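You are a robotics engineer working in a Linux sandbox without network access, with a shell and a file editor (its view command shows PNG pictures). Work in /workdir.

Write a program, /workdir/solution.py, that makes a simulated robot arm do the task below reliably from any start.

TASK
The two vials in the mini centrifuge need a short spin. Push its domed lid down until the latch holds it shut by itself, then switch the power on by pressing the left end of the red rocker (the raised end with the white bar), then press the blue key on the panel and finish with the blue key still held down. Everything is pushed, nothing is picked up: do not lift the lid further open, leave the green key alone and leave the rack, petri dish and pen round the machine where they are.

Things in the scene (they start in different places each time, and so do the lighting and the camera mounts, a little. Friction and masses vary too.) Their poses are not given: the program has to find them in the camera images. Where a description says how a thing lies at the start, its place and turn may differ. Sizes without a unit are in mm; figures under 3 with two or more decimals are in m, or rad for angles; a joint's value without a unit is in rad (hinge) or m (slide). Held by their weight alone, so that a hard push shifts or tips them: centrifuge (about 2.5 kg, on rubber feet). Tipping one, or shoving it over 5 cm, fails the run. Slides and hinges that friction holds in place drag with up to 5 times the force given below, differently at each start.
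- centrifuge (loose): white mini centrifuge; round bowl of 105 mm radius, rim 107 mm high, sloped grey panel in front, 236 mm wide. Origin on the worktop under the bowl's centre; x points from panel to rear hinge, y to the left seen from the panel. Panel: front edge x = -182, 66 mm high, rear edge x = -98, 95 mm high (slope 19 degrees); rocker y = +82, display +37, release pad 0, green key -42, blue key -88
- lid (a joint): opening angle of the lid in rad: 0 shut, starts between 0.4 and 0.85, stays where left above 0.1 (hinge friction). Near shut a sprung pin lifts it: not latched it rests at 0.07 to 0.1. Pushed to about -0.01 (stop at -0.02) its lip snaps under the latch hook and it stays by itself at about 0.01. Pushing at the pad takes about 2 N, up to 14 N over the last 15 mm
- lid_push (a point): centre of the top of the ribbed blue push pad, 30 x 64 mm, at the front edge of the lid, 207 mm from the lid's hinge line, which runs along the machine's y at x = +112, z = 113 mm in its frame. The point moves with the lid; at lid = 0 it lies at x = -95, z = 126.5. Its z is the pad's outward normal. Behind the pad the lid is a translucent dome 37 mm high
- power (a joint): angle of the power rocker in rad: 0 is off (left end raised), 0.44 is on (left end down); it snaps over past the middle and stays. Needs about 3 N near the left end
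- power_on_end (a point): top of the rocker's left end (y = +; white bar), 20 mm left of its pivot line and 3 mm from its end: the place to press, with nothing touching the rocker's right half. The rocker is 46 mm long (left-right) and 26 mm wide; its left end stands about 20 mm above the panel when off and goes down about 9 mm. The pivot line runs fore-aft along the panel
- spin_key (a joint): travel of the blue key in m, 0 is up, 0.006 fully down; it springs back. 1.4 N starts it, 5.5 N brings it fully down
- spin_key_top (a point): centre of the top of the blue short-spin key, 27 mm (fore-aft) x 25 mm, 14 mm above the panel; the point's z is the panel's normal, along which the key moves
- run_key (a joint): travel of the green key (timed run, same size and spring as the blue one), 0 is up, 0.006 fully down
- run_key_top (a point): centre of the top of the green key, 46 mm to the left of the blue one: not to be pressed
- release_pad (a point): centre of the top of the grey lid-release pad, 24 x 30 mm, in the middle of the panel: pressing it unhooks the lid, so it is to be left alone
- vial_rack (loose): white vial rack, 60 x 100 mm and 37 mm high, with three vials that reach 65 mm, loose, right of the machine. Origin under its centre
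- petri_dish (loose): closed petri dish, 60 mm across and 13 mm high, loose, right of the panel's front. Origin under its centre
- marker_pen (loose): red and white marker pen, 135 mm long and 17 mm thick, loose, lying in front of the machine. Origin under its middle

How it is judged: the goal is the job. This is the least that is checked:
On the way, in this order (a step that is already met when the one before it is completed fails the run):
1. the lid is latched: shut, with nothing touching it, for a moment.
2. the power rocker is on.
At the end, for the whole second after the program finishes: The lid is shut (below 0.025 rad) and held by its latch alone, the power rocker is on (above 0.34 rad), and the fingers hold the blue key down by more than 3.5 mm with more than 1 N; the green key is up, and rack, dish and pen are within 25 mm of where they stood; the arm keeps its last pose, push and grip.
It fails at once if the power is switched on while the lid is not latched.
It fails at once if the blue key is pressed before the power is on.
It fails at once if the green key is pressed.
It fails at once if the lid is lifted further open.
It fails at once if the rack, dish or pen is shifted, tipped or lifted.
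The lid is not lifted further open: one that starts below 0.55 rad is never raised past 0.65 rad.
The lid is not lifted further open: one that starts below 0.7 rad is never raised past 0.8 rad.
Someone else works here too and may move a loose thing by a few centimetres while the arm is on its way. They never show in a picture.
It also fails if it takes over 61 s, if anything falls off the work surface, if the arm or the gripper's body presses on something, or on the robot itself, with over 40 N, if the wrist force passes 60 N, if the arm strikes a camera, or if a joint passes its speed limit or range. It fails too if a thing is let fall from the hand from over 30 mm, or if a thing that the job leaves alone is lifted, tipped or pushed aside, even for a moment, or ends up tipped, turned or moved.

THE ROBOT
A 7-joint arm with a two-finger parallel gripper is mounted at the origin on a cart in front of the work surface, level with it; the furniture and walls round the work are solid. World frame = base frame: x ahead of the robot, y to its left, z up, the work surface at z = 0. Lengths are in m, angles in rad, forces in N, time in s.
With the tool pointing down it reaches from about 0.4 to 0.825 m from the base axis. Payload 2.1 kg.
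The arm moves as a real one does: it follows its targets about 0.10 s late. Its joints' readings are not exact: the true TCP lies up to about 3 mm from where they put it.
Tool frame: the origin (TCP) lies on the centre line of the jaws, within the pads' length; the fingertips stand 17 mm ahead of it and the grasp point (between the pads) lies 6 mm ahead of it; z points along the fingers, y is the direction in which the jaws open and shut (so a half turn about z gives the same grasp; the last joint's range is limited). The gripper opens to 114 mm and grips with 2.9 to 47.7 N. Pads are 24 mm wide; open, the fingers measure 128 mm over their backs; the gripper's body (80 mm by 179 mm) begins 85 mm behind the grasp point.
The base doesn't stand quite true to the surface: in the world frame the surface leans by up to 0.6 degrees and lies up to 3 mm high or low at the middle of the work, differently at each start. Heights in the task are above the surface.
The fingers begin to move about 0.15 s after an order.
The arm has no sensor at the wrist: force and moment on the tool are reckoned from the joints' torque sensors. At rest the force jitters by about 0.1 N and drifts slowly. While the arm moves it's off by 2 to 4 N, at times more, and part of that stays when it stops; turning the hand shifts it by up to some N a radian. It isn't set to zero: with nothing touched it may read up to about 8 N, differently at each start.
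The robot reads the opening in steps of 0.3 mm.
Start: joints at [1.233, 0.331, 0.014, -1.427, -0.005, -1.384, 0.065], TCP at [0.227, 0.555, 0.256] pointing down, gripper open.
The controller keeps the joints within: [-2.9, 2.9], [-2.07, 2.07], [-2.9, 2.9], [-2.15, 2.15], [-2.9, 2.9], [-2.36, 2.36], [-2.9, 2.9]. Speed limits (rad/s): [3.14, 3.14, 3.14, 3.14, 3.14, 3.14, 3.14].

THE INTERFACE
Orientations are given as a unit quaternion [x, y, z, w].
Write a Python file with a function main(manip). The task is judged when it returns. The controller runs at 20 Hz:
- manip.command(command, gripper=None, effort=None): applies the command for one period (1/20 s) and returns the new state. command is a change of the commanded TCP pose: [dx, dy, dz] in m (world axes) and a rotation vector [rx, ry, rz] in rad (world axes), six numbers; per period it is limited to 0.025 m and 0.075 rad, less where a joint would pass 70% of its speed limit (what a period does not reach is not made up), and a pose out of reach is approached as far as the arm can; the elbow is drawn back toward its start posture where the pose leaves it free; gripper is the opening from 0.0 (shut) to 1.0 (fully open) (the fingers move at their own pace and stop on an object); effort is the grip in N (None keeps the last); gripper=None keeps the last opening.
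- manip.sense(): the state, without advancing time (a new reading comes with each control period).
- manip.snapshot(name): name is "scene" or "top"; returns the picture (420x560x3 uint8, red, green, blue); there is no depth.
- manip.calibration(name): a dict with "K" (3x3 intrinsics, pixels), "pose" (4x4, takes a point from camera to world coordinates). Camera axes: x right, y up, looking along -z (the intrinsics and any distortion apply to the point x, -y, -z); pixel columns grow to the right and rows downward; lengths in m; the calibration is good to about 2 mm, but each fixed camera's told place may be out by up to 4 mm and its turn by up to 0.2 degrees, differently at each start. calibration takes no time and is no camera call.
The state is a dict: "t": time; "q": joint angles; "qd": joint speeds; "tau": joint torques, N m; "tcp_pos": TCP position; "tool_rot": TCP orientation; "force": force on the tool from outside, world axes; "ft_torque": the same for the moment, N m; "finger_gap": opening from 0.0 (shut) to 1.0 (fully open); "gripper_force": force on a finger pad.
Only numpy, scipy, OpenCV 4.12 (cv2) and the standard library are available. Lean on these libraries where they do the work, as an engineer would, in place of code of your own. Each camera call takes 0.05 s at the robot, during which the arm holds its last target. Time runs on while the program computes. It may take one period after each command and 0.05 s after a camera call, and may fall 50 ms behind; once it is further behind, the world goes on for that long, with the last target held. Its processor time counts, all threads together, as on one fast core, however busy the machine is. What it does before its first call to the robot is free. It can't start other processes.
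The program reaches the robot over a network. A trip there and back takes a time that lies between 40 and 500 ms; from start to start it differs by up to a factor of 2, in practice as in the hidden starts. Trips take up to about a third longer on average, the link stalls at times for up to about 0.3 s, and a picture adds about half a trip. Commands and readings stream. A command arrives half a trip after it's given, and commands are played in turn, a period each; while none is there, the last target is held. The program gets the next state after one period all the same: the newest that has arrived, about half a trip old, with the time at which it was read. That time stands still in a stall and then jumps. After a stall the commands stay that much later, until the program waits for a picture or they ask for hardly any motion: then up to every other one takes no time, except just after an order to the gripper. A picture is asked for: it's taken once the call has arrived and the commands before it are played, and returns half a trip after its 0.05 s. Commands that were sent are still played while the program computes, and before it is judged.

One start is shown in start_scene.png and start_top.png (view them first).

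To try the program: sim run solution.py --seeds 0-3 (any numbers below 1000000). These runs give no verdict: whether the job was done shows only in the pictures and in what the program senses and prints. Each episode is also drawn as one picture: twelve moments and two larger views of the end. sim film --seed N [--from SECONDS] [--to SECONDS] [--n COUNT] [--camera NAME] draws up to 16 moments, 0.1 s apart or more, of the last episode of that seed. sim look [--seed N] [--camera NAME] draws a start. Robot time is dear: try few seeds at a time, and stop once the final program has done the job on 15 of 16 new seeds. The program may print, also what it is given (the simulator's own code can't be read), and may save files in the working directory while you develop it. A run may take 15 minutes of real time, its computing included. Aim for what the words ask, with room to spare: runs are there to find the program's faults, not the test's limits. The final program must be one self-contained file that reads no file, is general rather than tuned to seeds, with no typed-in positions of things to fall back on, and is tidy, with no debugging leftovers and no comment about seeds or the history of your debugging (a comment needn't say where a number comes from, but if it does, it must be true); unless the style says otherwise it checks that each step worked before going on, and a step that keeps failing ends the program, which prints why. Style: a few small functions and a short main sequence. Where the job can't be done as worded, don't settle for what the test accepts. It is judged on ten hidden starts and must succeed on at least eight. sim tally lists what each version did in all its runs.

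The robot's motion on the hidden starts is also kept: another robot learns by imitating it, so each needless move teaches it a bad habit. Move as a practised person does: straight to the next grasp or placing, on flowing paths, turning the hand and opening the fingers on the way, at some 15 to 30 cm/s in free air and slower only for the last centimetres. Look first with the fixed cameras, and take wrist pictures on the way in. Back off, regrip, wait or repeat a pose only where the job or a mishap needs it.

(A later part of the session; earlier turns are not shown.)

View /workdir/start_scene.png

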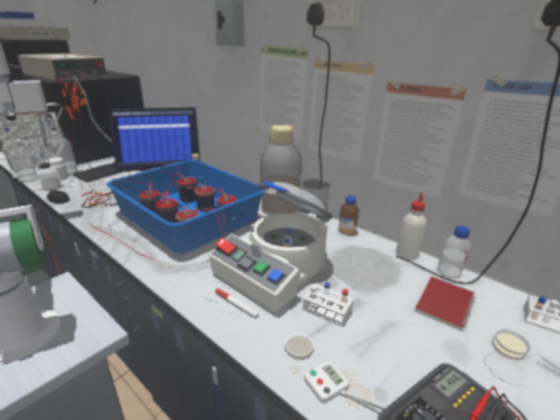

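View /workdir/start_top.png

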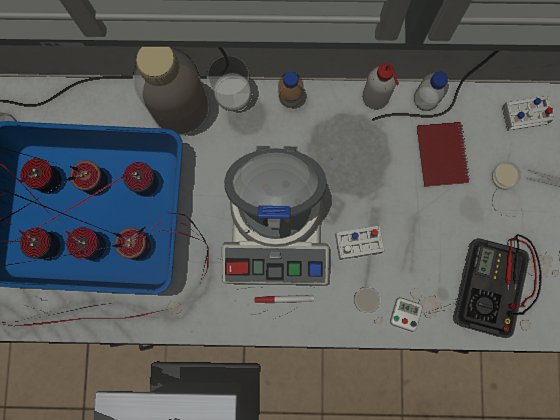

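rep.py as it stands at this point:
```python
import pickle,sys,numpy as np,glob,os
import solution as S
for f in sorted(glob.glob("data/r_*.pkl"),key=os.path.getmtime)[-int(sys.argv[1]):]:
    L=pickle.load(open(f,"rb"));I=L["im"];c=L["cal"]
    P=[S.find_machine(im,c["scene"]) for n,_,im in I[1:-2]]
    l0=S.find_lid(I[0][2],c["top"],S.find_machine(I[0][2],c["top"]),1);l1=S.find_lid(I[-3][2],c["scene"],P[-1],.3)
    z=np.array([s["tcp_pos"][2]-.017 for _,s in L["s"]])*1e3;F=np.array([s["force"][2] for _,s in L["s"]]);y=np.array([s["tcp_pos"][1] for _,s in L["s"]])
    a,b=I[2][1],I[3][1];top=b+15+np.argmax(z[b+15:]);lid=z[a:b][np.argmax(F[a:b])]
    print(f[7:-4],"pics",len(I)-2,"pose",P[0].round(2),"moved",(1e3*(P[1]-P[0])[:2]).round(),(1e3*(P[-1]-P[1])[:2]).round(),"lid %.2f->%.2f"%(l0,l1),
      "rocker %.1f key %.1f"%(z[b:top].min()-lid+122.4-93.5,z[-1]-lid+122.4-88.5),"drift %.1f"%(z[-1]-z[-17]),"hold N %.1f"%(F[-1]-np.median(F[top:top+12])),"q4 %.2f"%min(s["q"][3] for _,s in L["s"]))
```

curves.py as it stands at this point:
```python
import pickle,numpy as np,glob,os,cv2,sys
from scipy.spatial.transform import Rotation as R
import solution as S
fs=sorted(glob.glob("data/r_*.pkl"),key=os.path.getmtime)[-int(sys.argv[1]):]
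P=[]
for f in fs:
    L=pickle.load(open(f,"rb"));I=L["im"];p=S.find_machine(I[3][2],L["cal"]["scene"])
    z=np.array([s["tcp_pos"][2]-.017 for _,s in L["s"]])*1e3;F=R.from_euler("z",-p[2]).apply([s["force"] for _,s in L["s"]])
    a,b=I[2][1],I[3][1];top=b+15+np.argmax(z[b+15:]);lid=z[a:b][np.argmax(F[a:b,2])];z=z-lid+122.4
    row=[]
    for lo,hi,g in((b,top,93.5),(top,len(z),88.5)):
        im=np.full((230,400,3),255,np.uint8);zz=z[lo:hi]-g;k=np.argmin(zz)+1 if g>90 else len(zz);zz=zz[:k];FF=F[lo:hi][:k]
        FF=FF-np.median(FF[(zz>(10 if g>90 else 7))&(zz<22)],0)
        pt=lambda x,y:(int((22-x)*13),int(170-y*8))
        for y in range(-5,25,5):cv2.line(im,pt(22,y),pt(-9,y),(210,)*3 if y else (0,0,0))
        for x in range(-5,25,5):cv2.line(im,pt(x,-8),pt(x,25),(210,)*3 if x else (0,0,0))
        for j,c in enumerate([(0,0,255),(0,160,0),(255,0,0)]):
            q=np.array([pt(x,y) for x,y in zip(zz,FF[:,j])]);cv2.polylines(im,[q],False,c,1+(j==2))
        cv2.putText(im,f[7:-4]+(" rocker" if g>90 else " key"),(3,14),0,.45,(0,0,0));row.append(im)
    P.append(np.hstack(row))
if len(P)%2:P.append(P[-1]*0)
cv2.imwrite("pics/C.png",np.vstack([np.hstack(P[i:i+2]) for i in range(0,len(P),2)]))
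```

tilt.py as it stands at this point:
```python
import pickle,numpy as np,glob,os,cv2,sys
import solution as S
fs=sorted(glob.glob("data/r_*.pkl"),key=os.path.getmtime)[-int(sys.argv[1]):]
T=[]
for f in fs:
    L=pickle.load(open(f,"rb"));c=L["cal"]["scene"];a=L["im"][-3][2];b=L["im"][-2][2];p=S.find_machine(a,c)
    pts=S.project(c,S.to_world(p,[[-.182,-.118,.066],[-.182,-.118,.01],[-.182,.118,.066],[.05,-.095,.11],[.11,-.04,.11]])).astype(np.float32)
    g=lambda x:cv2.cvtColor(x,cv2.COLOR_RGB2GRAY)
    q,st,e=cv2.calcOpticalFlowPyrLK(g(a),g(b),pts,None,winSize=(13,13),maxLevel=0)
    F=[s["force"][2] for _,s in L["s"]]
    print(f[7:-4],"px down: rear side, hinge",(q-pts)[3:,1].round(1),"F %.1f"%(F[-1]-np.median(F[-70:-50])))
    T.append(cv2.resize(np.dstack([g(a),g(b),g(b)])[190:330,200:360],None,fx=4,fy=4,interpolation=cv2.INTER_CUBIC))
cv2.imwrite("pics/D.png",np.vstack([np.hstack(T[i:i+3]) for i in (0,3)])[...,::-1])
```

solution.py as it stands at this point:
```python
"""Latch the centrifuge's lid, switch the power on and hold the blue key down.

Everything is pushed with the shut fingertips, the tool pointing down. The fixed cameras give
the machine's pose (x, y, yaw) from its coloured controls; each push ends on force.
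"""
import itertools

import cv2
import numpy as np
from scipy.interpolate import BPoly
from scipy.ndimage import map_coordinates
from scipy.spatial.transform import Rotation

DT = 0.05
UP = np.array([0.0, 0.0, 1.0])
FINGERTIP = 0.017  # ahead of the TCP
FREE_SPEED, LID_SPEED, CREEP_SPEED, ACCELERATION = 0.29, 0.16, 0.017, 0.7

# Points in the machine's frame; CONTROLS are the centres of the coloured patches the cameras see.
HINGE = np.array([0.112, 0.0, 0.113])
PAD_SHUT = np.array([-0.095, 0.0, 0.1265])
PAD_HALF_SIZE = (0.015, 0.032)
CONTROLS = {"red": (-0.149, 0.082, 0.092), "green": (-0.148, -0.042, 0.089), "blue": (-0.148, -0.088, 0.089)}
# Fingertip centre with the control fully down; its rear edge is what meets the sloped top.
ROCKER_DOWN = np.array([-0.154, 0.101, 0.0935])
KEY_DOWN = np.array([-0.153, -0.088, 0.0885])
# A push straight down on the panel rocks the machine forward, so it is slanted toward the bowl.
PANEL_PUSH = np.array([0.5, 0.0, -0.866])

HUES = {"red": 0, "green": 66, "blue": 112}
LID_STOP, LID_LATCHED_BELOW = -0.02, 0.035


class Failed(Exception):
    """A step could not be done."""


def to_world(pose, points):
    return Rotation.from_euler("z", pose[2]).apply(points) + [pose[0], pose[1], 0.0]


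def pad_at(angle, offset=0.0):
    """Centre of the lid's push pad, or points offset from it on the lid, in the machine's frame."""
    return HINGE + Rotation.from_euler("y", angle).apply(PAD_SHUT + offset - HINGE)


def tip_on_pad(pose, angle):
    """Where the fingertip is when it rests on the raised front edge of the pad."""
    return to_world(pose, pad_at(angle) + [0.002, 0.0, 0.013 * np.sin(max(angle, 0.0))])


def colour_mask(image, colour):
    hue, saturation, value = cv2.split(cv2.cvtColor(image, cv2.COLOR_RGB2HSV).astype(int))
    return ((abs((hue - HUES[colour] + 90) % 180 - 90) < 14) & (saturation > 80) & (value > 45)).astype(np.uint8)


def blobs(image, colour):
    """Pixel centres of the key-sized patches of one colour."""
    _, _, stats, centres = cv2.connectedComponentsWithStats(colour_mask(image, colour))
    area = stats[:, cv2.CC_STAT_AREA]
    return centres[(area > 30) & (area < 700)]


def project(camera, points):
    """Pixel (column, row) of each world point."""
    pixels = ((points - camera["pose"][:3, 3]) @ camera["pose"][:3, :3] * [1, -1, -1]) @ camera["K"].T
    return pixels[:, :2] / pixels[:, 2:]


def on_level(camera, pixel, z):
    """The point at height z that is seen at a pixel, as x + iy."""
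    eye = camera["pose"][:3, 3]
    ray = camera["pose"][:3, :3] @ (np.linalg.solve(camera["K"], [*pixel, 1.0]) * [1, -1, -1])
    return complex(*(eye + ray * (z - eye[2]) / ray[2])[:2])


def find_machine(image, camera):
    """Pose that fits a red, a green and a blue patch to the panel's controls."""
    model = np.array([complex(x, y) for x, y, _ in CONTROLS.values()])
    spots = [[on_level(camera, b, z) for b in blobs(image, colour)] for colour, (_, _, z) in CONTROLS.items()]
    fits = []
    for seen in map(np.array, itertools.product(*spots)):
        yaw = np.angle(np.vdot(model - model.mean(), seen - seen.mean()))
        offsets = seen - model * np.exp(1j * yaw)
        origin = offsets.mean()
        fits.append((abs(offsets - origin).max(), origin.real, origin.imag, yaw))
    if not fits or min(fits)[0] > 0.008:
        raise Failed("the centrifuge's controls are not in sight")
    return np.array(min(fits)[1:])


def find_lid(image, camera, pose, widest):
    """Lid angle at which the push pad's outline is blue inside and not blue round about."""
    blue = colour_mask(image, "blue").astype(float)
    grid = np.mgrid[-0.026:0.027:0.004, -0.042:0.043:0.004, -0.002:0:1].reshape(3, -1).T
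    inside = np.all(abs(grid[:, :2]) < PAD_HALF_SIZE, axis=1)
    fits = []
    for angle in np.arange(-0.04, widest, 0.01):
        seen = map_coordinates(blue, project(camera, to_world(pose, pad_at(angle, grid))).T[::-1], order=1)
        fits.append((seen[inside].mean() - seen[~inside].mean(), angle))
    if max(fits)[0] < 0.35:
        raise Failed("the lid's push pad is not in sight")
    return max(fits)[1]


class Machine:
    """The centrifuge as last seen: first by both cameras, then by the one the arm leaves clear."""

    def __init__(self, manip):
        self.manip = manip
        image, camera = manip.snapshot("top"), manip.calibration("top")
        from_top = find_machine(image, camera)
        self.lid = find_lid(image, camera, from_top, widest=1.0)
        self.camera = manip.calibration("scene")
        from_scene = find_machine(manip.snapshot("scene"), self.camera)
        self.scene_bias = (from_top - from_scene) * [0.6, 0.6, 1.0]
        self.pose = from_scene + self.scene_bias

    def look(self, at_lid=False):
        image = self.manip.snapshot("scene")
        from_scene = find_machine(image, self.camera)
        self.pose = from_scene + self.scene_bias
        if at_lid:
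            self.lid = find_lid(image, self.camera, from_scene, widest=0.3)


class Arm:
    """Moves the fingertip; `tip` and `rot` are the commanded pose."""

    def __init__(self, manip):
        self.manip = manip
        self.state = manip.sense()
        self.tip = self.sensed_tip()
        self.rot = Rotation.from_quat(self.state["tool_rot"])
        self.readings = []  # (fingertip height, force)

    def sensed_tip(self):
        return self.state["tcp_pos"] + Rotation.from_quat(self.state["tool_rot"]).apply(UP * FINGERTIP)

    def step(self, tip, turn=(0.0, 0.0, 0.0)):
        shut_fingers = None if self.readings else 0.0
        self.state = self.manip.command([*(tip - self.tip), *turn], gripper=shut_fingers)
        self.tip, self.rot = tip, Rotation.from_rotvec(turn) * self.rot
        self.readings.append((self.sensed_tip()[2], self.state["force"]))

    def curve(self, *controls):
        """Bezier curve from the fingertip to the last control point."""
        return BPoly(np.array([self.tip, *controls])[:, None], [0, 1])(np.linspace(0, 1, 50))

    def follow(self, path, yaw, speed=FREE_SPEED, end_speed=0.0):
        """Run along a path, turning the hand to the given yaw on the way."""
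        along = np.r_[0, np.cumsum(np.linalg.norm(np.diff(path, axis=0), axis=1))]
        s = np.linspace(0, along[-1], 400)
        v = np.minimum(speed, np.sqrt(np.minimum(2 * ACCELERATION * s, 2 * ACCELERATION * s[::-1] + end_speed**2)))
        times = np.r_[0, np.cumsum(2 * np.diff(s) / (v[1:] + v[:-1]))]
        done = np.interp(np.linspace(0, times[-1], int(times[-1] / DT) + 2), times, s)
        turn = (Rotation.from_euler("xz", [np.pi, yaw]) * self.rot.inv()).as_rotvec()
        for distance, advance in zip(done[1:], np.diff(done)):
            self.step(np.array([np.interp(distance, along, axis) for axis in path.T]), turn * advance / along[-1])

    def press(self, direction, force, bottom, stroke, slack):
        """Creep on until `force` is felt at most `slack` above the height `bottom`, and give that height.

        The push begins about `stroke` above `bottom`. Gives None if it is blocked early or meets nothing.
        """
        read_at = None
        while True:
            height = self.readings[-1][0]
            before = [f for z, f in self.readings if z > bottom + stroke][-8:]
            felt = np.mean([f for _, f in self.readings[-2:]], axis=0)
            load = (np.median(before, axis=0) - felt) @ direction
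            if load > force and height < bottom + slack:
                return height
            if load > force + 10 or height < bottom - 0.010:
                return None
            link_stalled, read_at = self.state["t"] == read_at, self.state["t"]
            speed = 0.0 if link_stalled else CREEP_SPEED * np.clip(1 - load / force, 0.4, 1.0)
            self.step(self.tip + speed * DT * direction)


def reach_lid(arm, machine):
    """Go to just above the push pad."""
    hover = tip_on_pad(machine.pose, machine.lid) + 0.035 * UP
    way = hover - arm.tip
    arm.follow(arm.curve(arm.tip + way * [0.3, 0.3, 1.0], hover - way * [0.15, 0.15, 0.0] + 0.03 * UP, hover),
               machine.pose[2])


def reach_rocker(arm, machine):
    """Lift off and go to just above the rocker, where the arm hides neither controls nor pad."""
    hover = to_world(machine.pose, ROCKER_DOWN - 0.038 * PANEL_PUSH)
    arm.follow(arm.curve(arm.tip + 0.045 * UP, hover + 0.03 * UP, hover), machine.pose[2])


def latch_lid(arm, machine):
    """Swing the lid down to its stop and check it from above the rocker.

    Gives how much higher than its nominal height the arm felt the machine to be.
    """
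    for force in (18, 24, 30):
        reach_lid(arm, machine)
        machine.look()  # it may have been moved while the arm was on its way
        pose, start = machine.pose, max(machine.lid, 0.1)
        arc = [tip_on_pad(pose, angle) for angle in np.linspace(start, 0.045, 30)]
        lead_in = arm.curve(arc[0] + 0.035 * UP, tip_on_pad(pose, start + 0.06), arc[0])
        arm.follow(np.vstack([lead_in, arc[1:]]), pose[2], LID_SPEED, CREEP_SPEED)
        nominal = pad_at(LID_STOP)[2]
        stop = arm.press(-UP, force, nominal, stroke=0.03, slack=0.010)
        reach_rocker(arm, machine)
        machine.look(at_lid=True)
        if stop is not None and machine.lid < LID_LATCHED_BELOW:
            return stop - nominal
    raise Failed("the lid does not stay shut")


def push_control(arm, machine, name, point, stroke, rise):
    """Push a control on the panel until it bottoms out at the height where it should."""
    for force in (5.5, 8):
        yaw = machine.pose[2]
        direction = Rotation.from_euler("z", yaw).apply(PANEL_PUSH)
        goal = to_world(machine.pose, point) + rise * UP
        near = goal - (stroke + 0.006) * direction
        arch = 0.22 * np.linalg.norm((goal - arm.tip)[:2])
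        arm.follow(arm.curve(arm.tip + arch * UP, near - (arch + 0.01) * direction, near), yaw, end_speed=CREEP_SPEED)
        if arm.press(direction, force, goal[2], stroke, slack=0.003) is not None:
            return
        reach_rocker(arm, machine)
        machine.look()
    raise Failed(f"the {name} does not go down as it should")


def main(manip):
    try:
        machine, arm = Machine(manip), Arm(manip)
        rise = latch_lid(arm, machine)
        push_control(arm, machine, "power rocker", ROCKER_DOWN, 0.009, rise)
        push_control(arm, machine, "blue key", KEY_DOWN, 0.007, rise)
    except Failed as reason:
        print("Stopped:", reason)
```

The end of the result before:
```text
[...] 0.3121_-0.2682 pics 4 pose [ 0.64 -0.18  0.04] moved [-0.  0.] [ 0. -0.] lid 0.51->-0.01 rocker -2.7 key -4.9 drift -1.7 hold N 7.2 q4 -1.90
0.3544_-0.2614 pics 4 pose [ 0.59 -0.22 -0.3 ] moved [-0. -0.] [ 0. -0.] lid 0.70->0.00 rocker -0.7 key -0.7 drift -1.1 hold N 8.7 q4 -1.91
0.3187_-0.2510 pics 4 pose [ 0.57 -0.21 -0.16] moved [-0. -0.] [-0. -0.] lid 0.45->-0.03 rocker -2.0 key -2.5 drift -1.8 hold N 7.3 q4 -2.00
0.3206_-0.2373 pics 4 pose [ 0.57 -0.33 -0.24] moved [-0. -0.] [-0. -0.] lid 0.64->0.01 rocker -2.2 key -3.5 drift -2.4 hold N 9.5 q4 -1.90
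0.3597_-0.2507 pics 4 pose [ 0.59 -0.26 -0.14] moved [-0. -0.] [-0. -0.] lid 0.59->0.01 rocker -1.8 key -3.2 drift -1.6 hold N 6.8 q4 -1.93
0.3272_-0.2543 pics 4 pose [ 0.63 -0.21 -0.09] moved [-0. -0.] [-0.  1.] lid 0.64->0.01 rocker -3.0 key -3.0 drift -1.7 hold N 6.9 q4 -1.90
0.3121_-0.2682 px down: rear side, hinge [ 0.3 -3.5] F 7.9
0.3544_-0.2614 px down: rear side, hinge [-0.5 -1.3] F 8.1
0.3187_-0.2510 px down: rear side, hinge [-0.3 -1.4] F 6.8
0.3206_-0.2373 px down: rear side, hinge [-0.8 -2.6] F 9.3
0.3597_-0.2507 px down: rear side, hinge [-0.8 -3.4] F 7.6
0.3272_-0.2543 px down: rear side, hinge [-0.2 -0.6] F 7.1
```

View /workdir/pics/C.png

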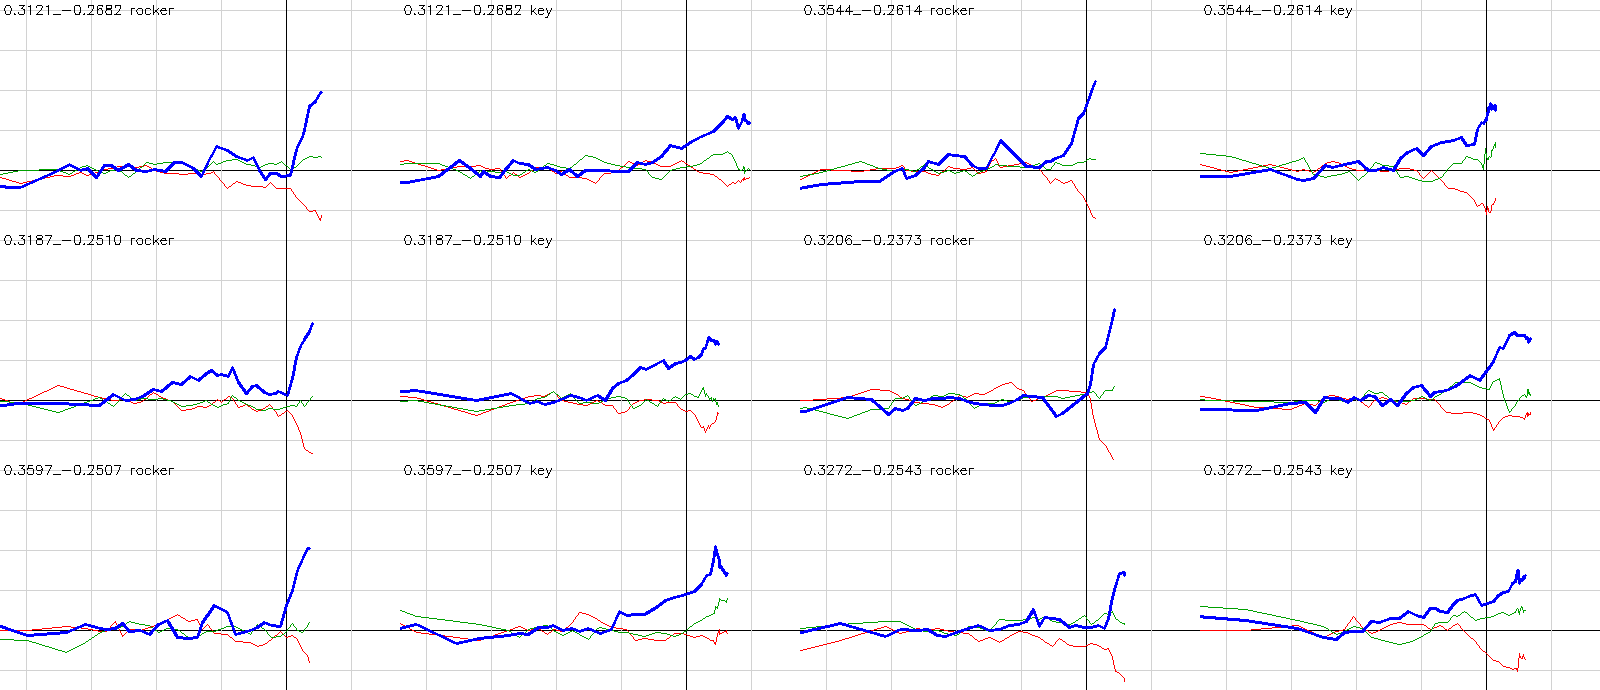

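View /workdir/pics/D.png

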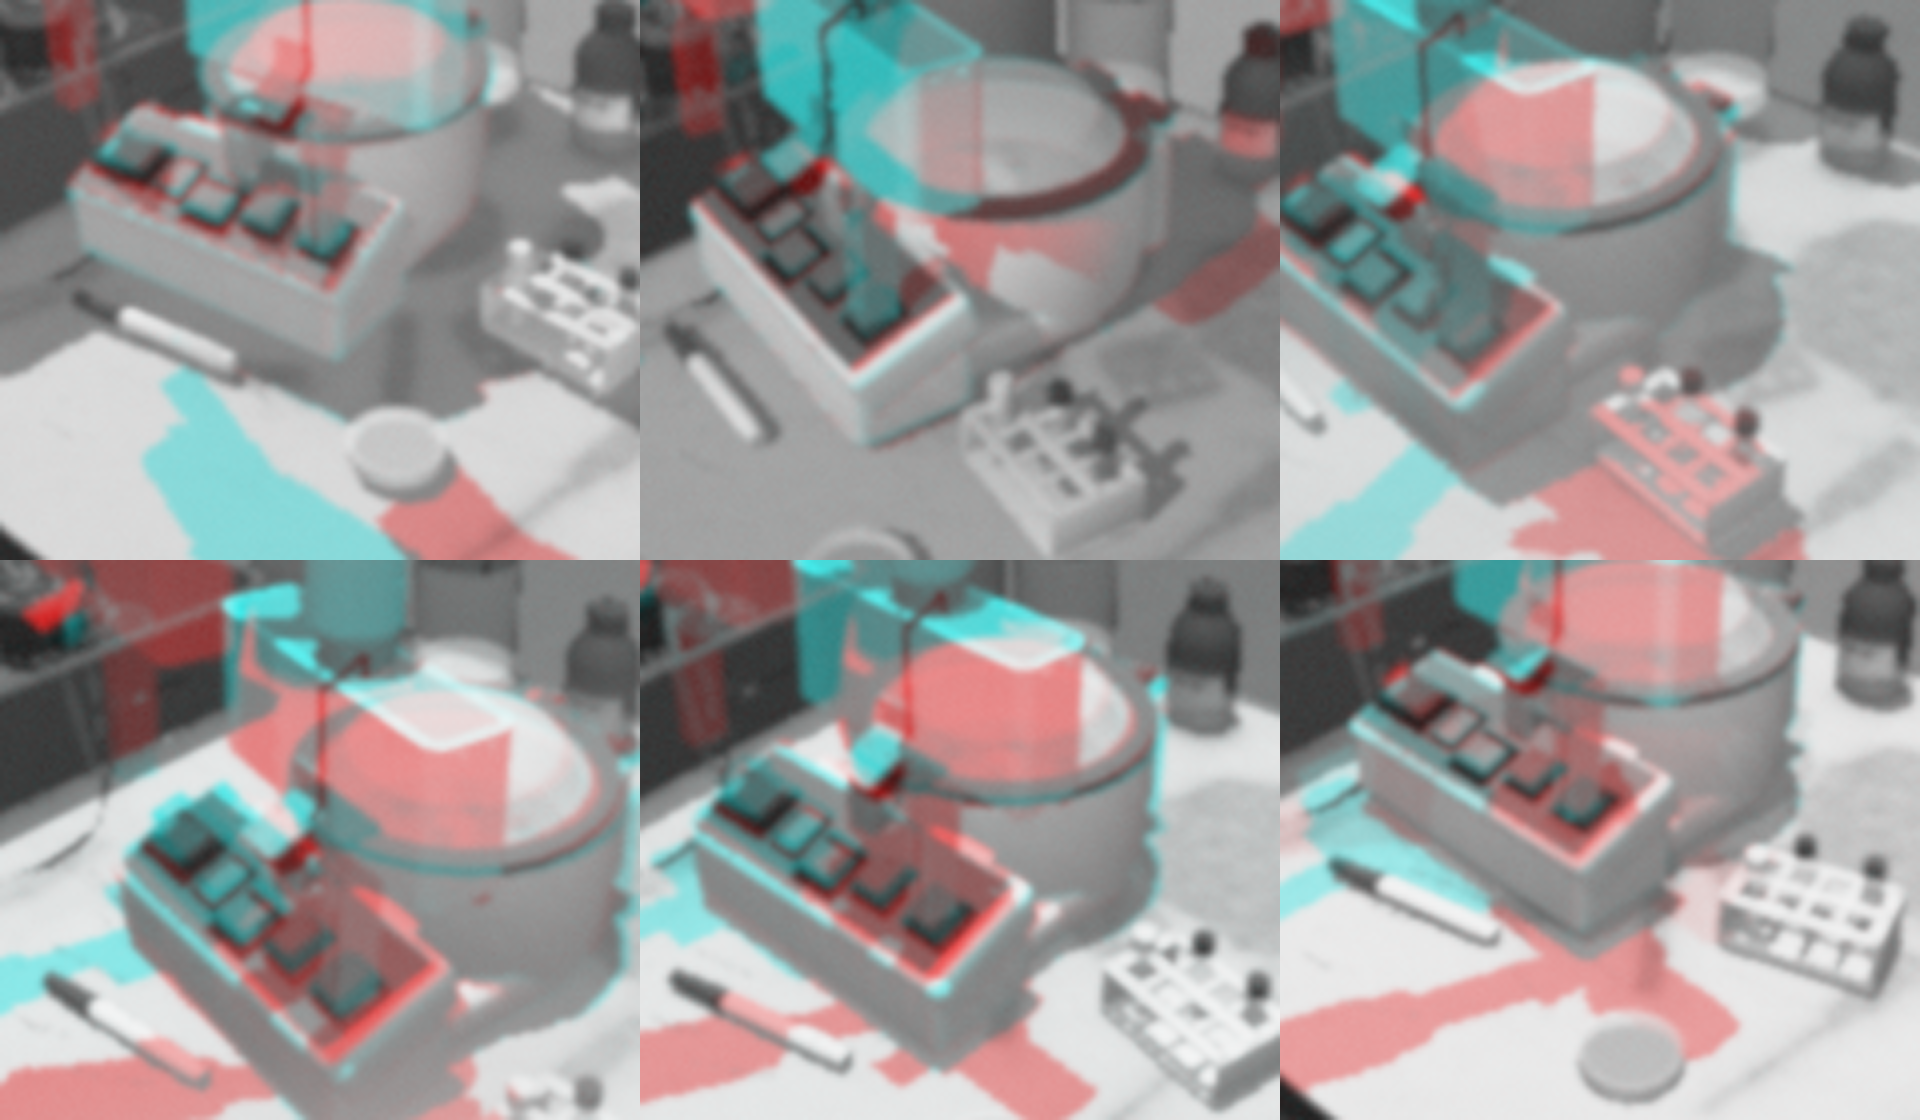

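```bash
cd /workdir; python3 - <<'E'
s=open("solution.py").read()
def r(a,b):
    global s
    assert a in s,a
    s=s.replace(a,b)
a=s.index("# Fingertip centre with");b=s.index("HUES =")
s=s[:a]+'''PANEL_NORMAL = np.array([-0.326, 0.0, 0.946])

# end: fingertip centre with the control fully down (its rear edge is what meets the sloped top).
# direction: slanted toward the bowl, since a push straight down on the panel rocks the machine.
Push = namedtuple("Push", "name end direction stroke")
POWER = Push("power rocker", np.array([-0.154, 0.101, 0.0935]), np.array([0.5, 0.0, -0.866]), 0.009)
SPIN = Push("blue key", np.array([-0.151, -0.087, 0.0885]), np.array([0.6, 0.28, -0.75]), 0.007)

'''+s[b:]
r("import itertools\n","import itertools\nfrom collections import namedtuple\n")
r("def press(self, direction, force,","def press(self, direction, normal, force,")
r('"""Creep on until `force` is felt at most `slack` above the height `bottom`, and give that height.\n\n        The push begins about `stroke` above `bottom`. Gives None if it is blocked early or meets nothing.',
  '"""Creep on until `force` is felt along `normal`, at most `slack` above the height `bottom`.\n\n        The load is reckoned from the readings taken more than `stroke` above `bottom`.\n        Gives the height reached, or None if the push is blocked early or meets nothing.')
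r("(np.median(before, axis=0) - felt) @ direction","(felt - np.median(before, axis=0)) @ normal")
r("arm.press(-UP, force","arm.press(-UP, UP, force")
r("ROCKER_DOWN - 0.038 * PANEL_PUSH","POWER.end - 0.038 * POWER.direction")
r("machine, name, point, stroke, rise)","machine, push, rise)")
r("(5.5, 8)","(5, 7)")
r('direction = Rotation.from_euler("z", yaw).apply(PANEL_PUSH)','direction, normal = Rotation.from_euler("z", yaw).apply([push.direction, PANEL_NORMAL])')
r("machine.pose, point)","machine.pose, push.end)")
r("goal - (stroke + 0.006) * direction","goal + (push.stroke + 0.004) * direction / direction[2]")
r("near - (arch + 0.01) * direction, near)","near + arch * UP - 0.012 * direction, near)")
r("arm.press(direction, force, goal[2], stroke,","arm.press(direction, normal, force, goal[2], push.stroke,")
r("{name}","{push.name}")
r('"power rocker", ROCKER_DOWN, 0.009, rise','POWER, rise');r('"blue key", KEY_DOWN, 0.007, rise','SPIN, rise')
open("solution.py","w").write(s)
E
cat solution.py wrap.txt > dbg.py; sim run dbg.py --seeds 200-205 | grep -v -e drawn -e printed -e "end force" -e data/; python3 rep.py 6; python3 curves.py 6; python3 tilt.py 6
```

View /workdir/pics/C.png

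View /workdir/pics/D.png

```text
seed 200: ran (14.78 s, 0.05 s of it while the program computed)
  peaks (forces smoothed over 0.04 s; joint_speed as a share of its limit): {'wrist_N': 26.67, 'joint_speed': 0.23}
seed 201: ran (15.89 s)
  peaks (forces smoothed over 0.04 s; joint_speed as a share of its limit): {'wrist_N': 26.6, 'joint_speed': 0.21}
seed 202: ran (15.5 s)
  peaks (forces smoothed over 0.04 s; joint_speed as a share of its limit): {'wrist_N': 23.45, 'joint_speed': 0.23}
seed 203: ran (15.53 s, 0.05 s of it while the program computed)
  peaks (forces smoothed over 0.04 s; joint_speed as a share of its limit): {'wrist_N': 24.78, 'joint_speed': 0.2}
seed 204: ran (15.2 s)
  peaks (forces smoothed over 0.04 s; joint_speed as a share of its limit): {'wrist_N': 27.4, 'joint_speed': 0.21}
seed 205: ran (15.17 s)
  peaks (forces smoothed over 0.04 s; joint_speed as a share of its limit): {'wrist_N': 26.01, 'joint_speed': 0.21}
6 run
0.3524_-0.2562 pics 4 pose [ 0.55 -0.27 -0.28] moved [-0. -0.] [0. 0.] lid 0.53->0.00 rocker 1.2 key -0.9 drift -1.2 hold N 9.2 q4 -1.96
0.3087_-0.2514 pics 4 pose [ 0.58 -0.25 -0.24] moved [0. 0.] [ 0. -1.] lid 0.66->0.00 rocker 0.5 key -1.3 drift -1.6 hold N 8.0 q4 -1.94
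0.3303_-0.2680 pics 4 pose [ 0.55 -0.22 -0.18] moved [-0. -0.] [-0. -0.] lid 0.62->0.01 rocker -1.9 key -2.9 drift -1.4 hold N 9.9 q4 -2.03
0.3139_-0.2431 pics 4 pose [ 0.62 -0.17  0.11] moved [-0. -0.] [-0.  1.] lid 0.54->0.00 rocker -2.9 key 0.2 drift -2.7 hold N 10.4 q4 -1.96
0.3180_-0.2753 pics 4 pose [ 0.61 -0.22  0.02] moved [-0.  0.] [ 0. -0.] lid 0.43->-0.02 rocker 0.4 key -1.3 drift -2.7 hold N 8.7 q4 -1.93
0.3204_-0.2714 pics 4 pose [ 0.58 -0.2   0.09] moved [ 0. -0.] [-0. -0.] lid 0.57->0.01 rocker -2.0 key -2.0 drift -1.6 hold N 9.2 q4 -2.02
0.3524_-0.2562 px down: rear side, hinge [ 0.3 -0.5] F 10.4
0.3087_-0.2514 px down: rear side, hinge [-0.1 -0.3] F 8.4
0.3303_-0.2680 px down: rear side, hinge [ 0.1 -0.5] F 9.3
0.3139_-0.2431 px down: rear side, hinge [-0.3  0.6] F 10.7
0.3180_-0.2753 px down: rear side, hinge [-0.2 -0.1] F 9.4
0.3204_-0.2714 px down: rear side, hinge [-1.4 -0. ] F 9.6
```

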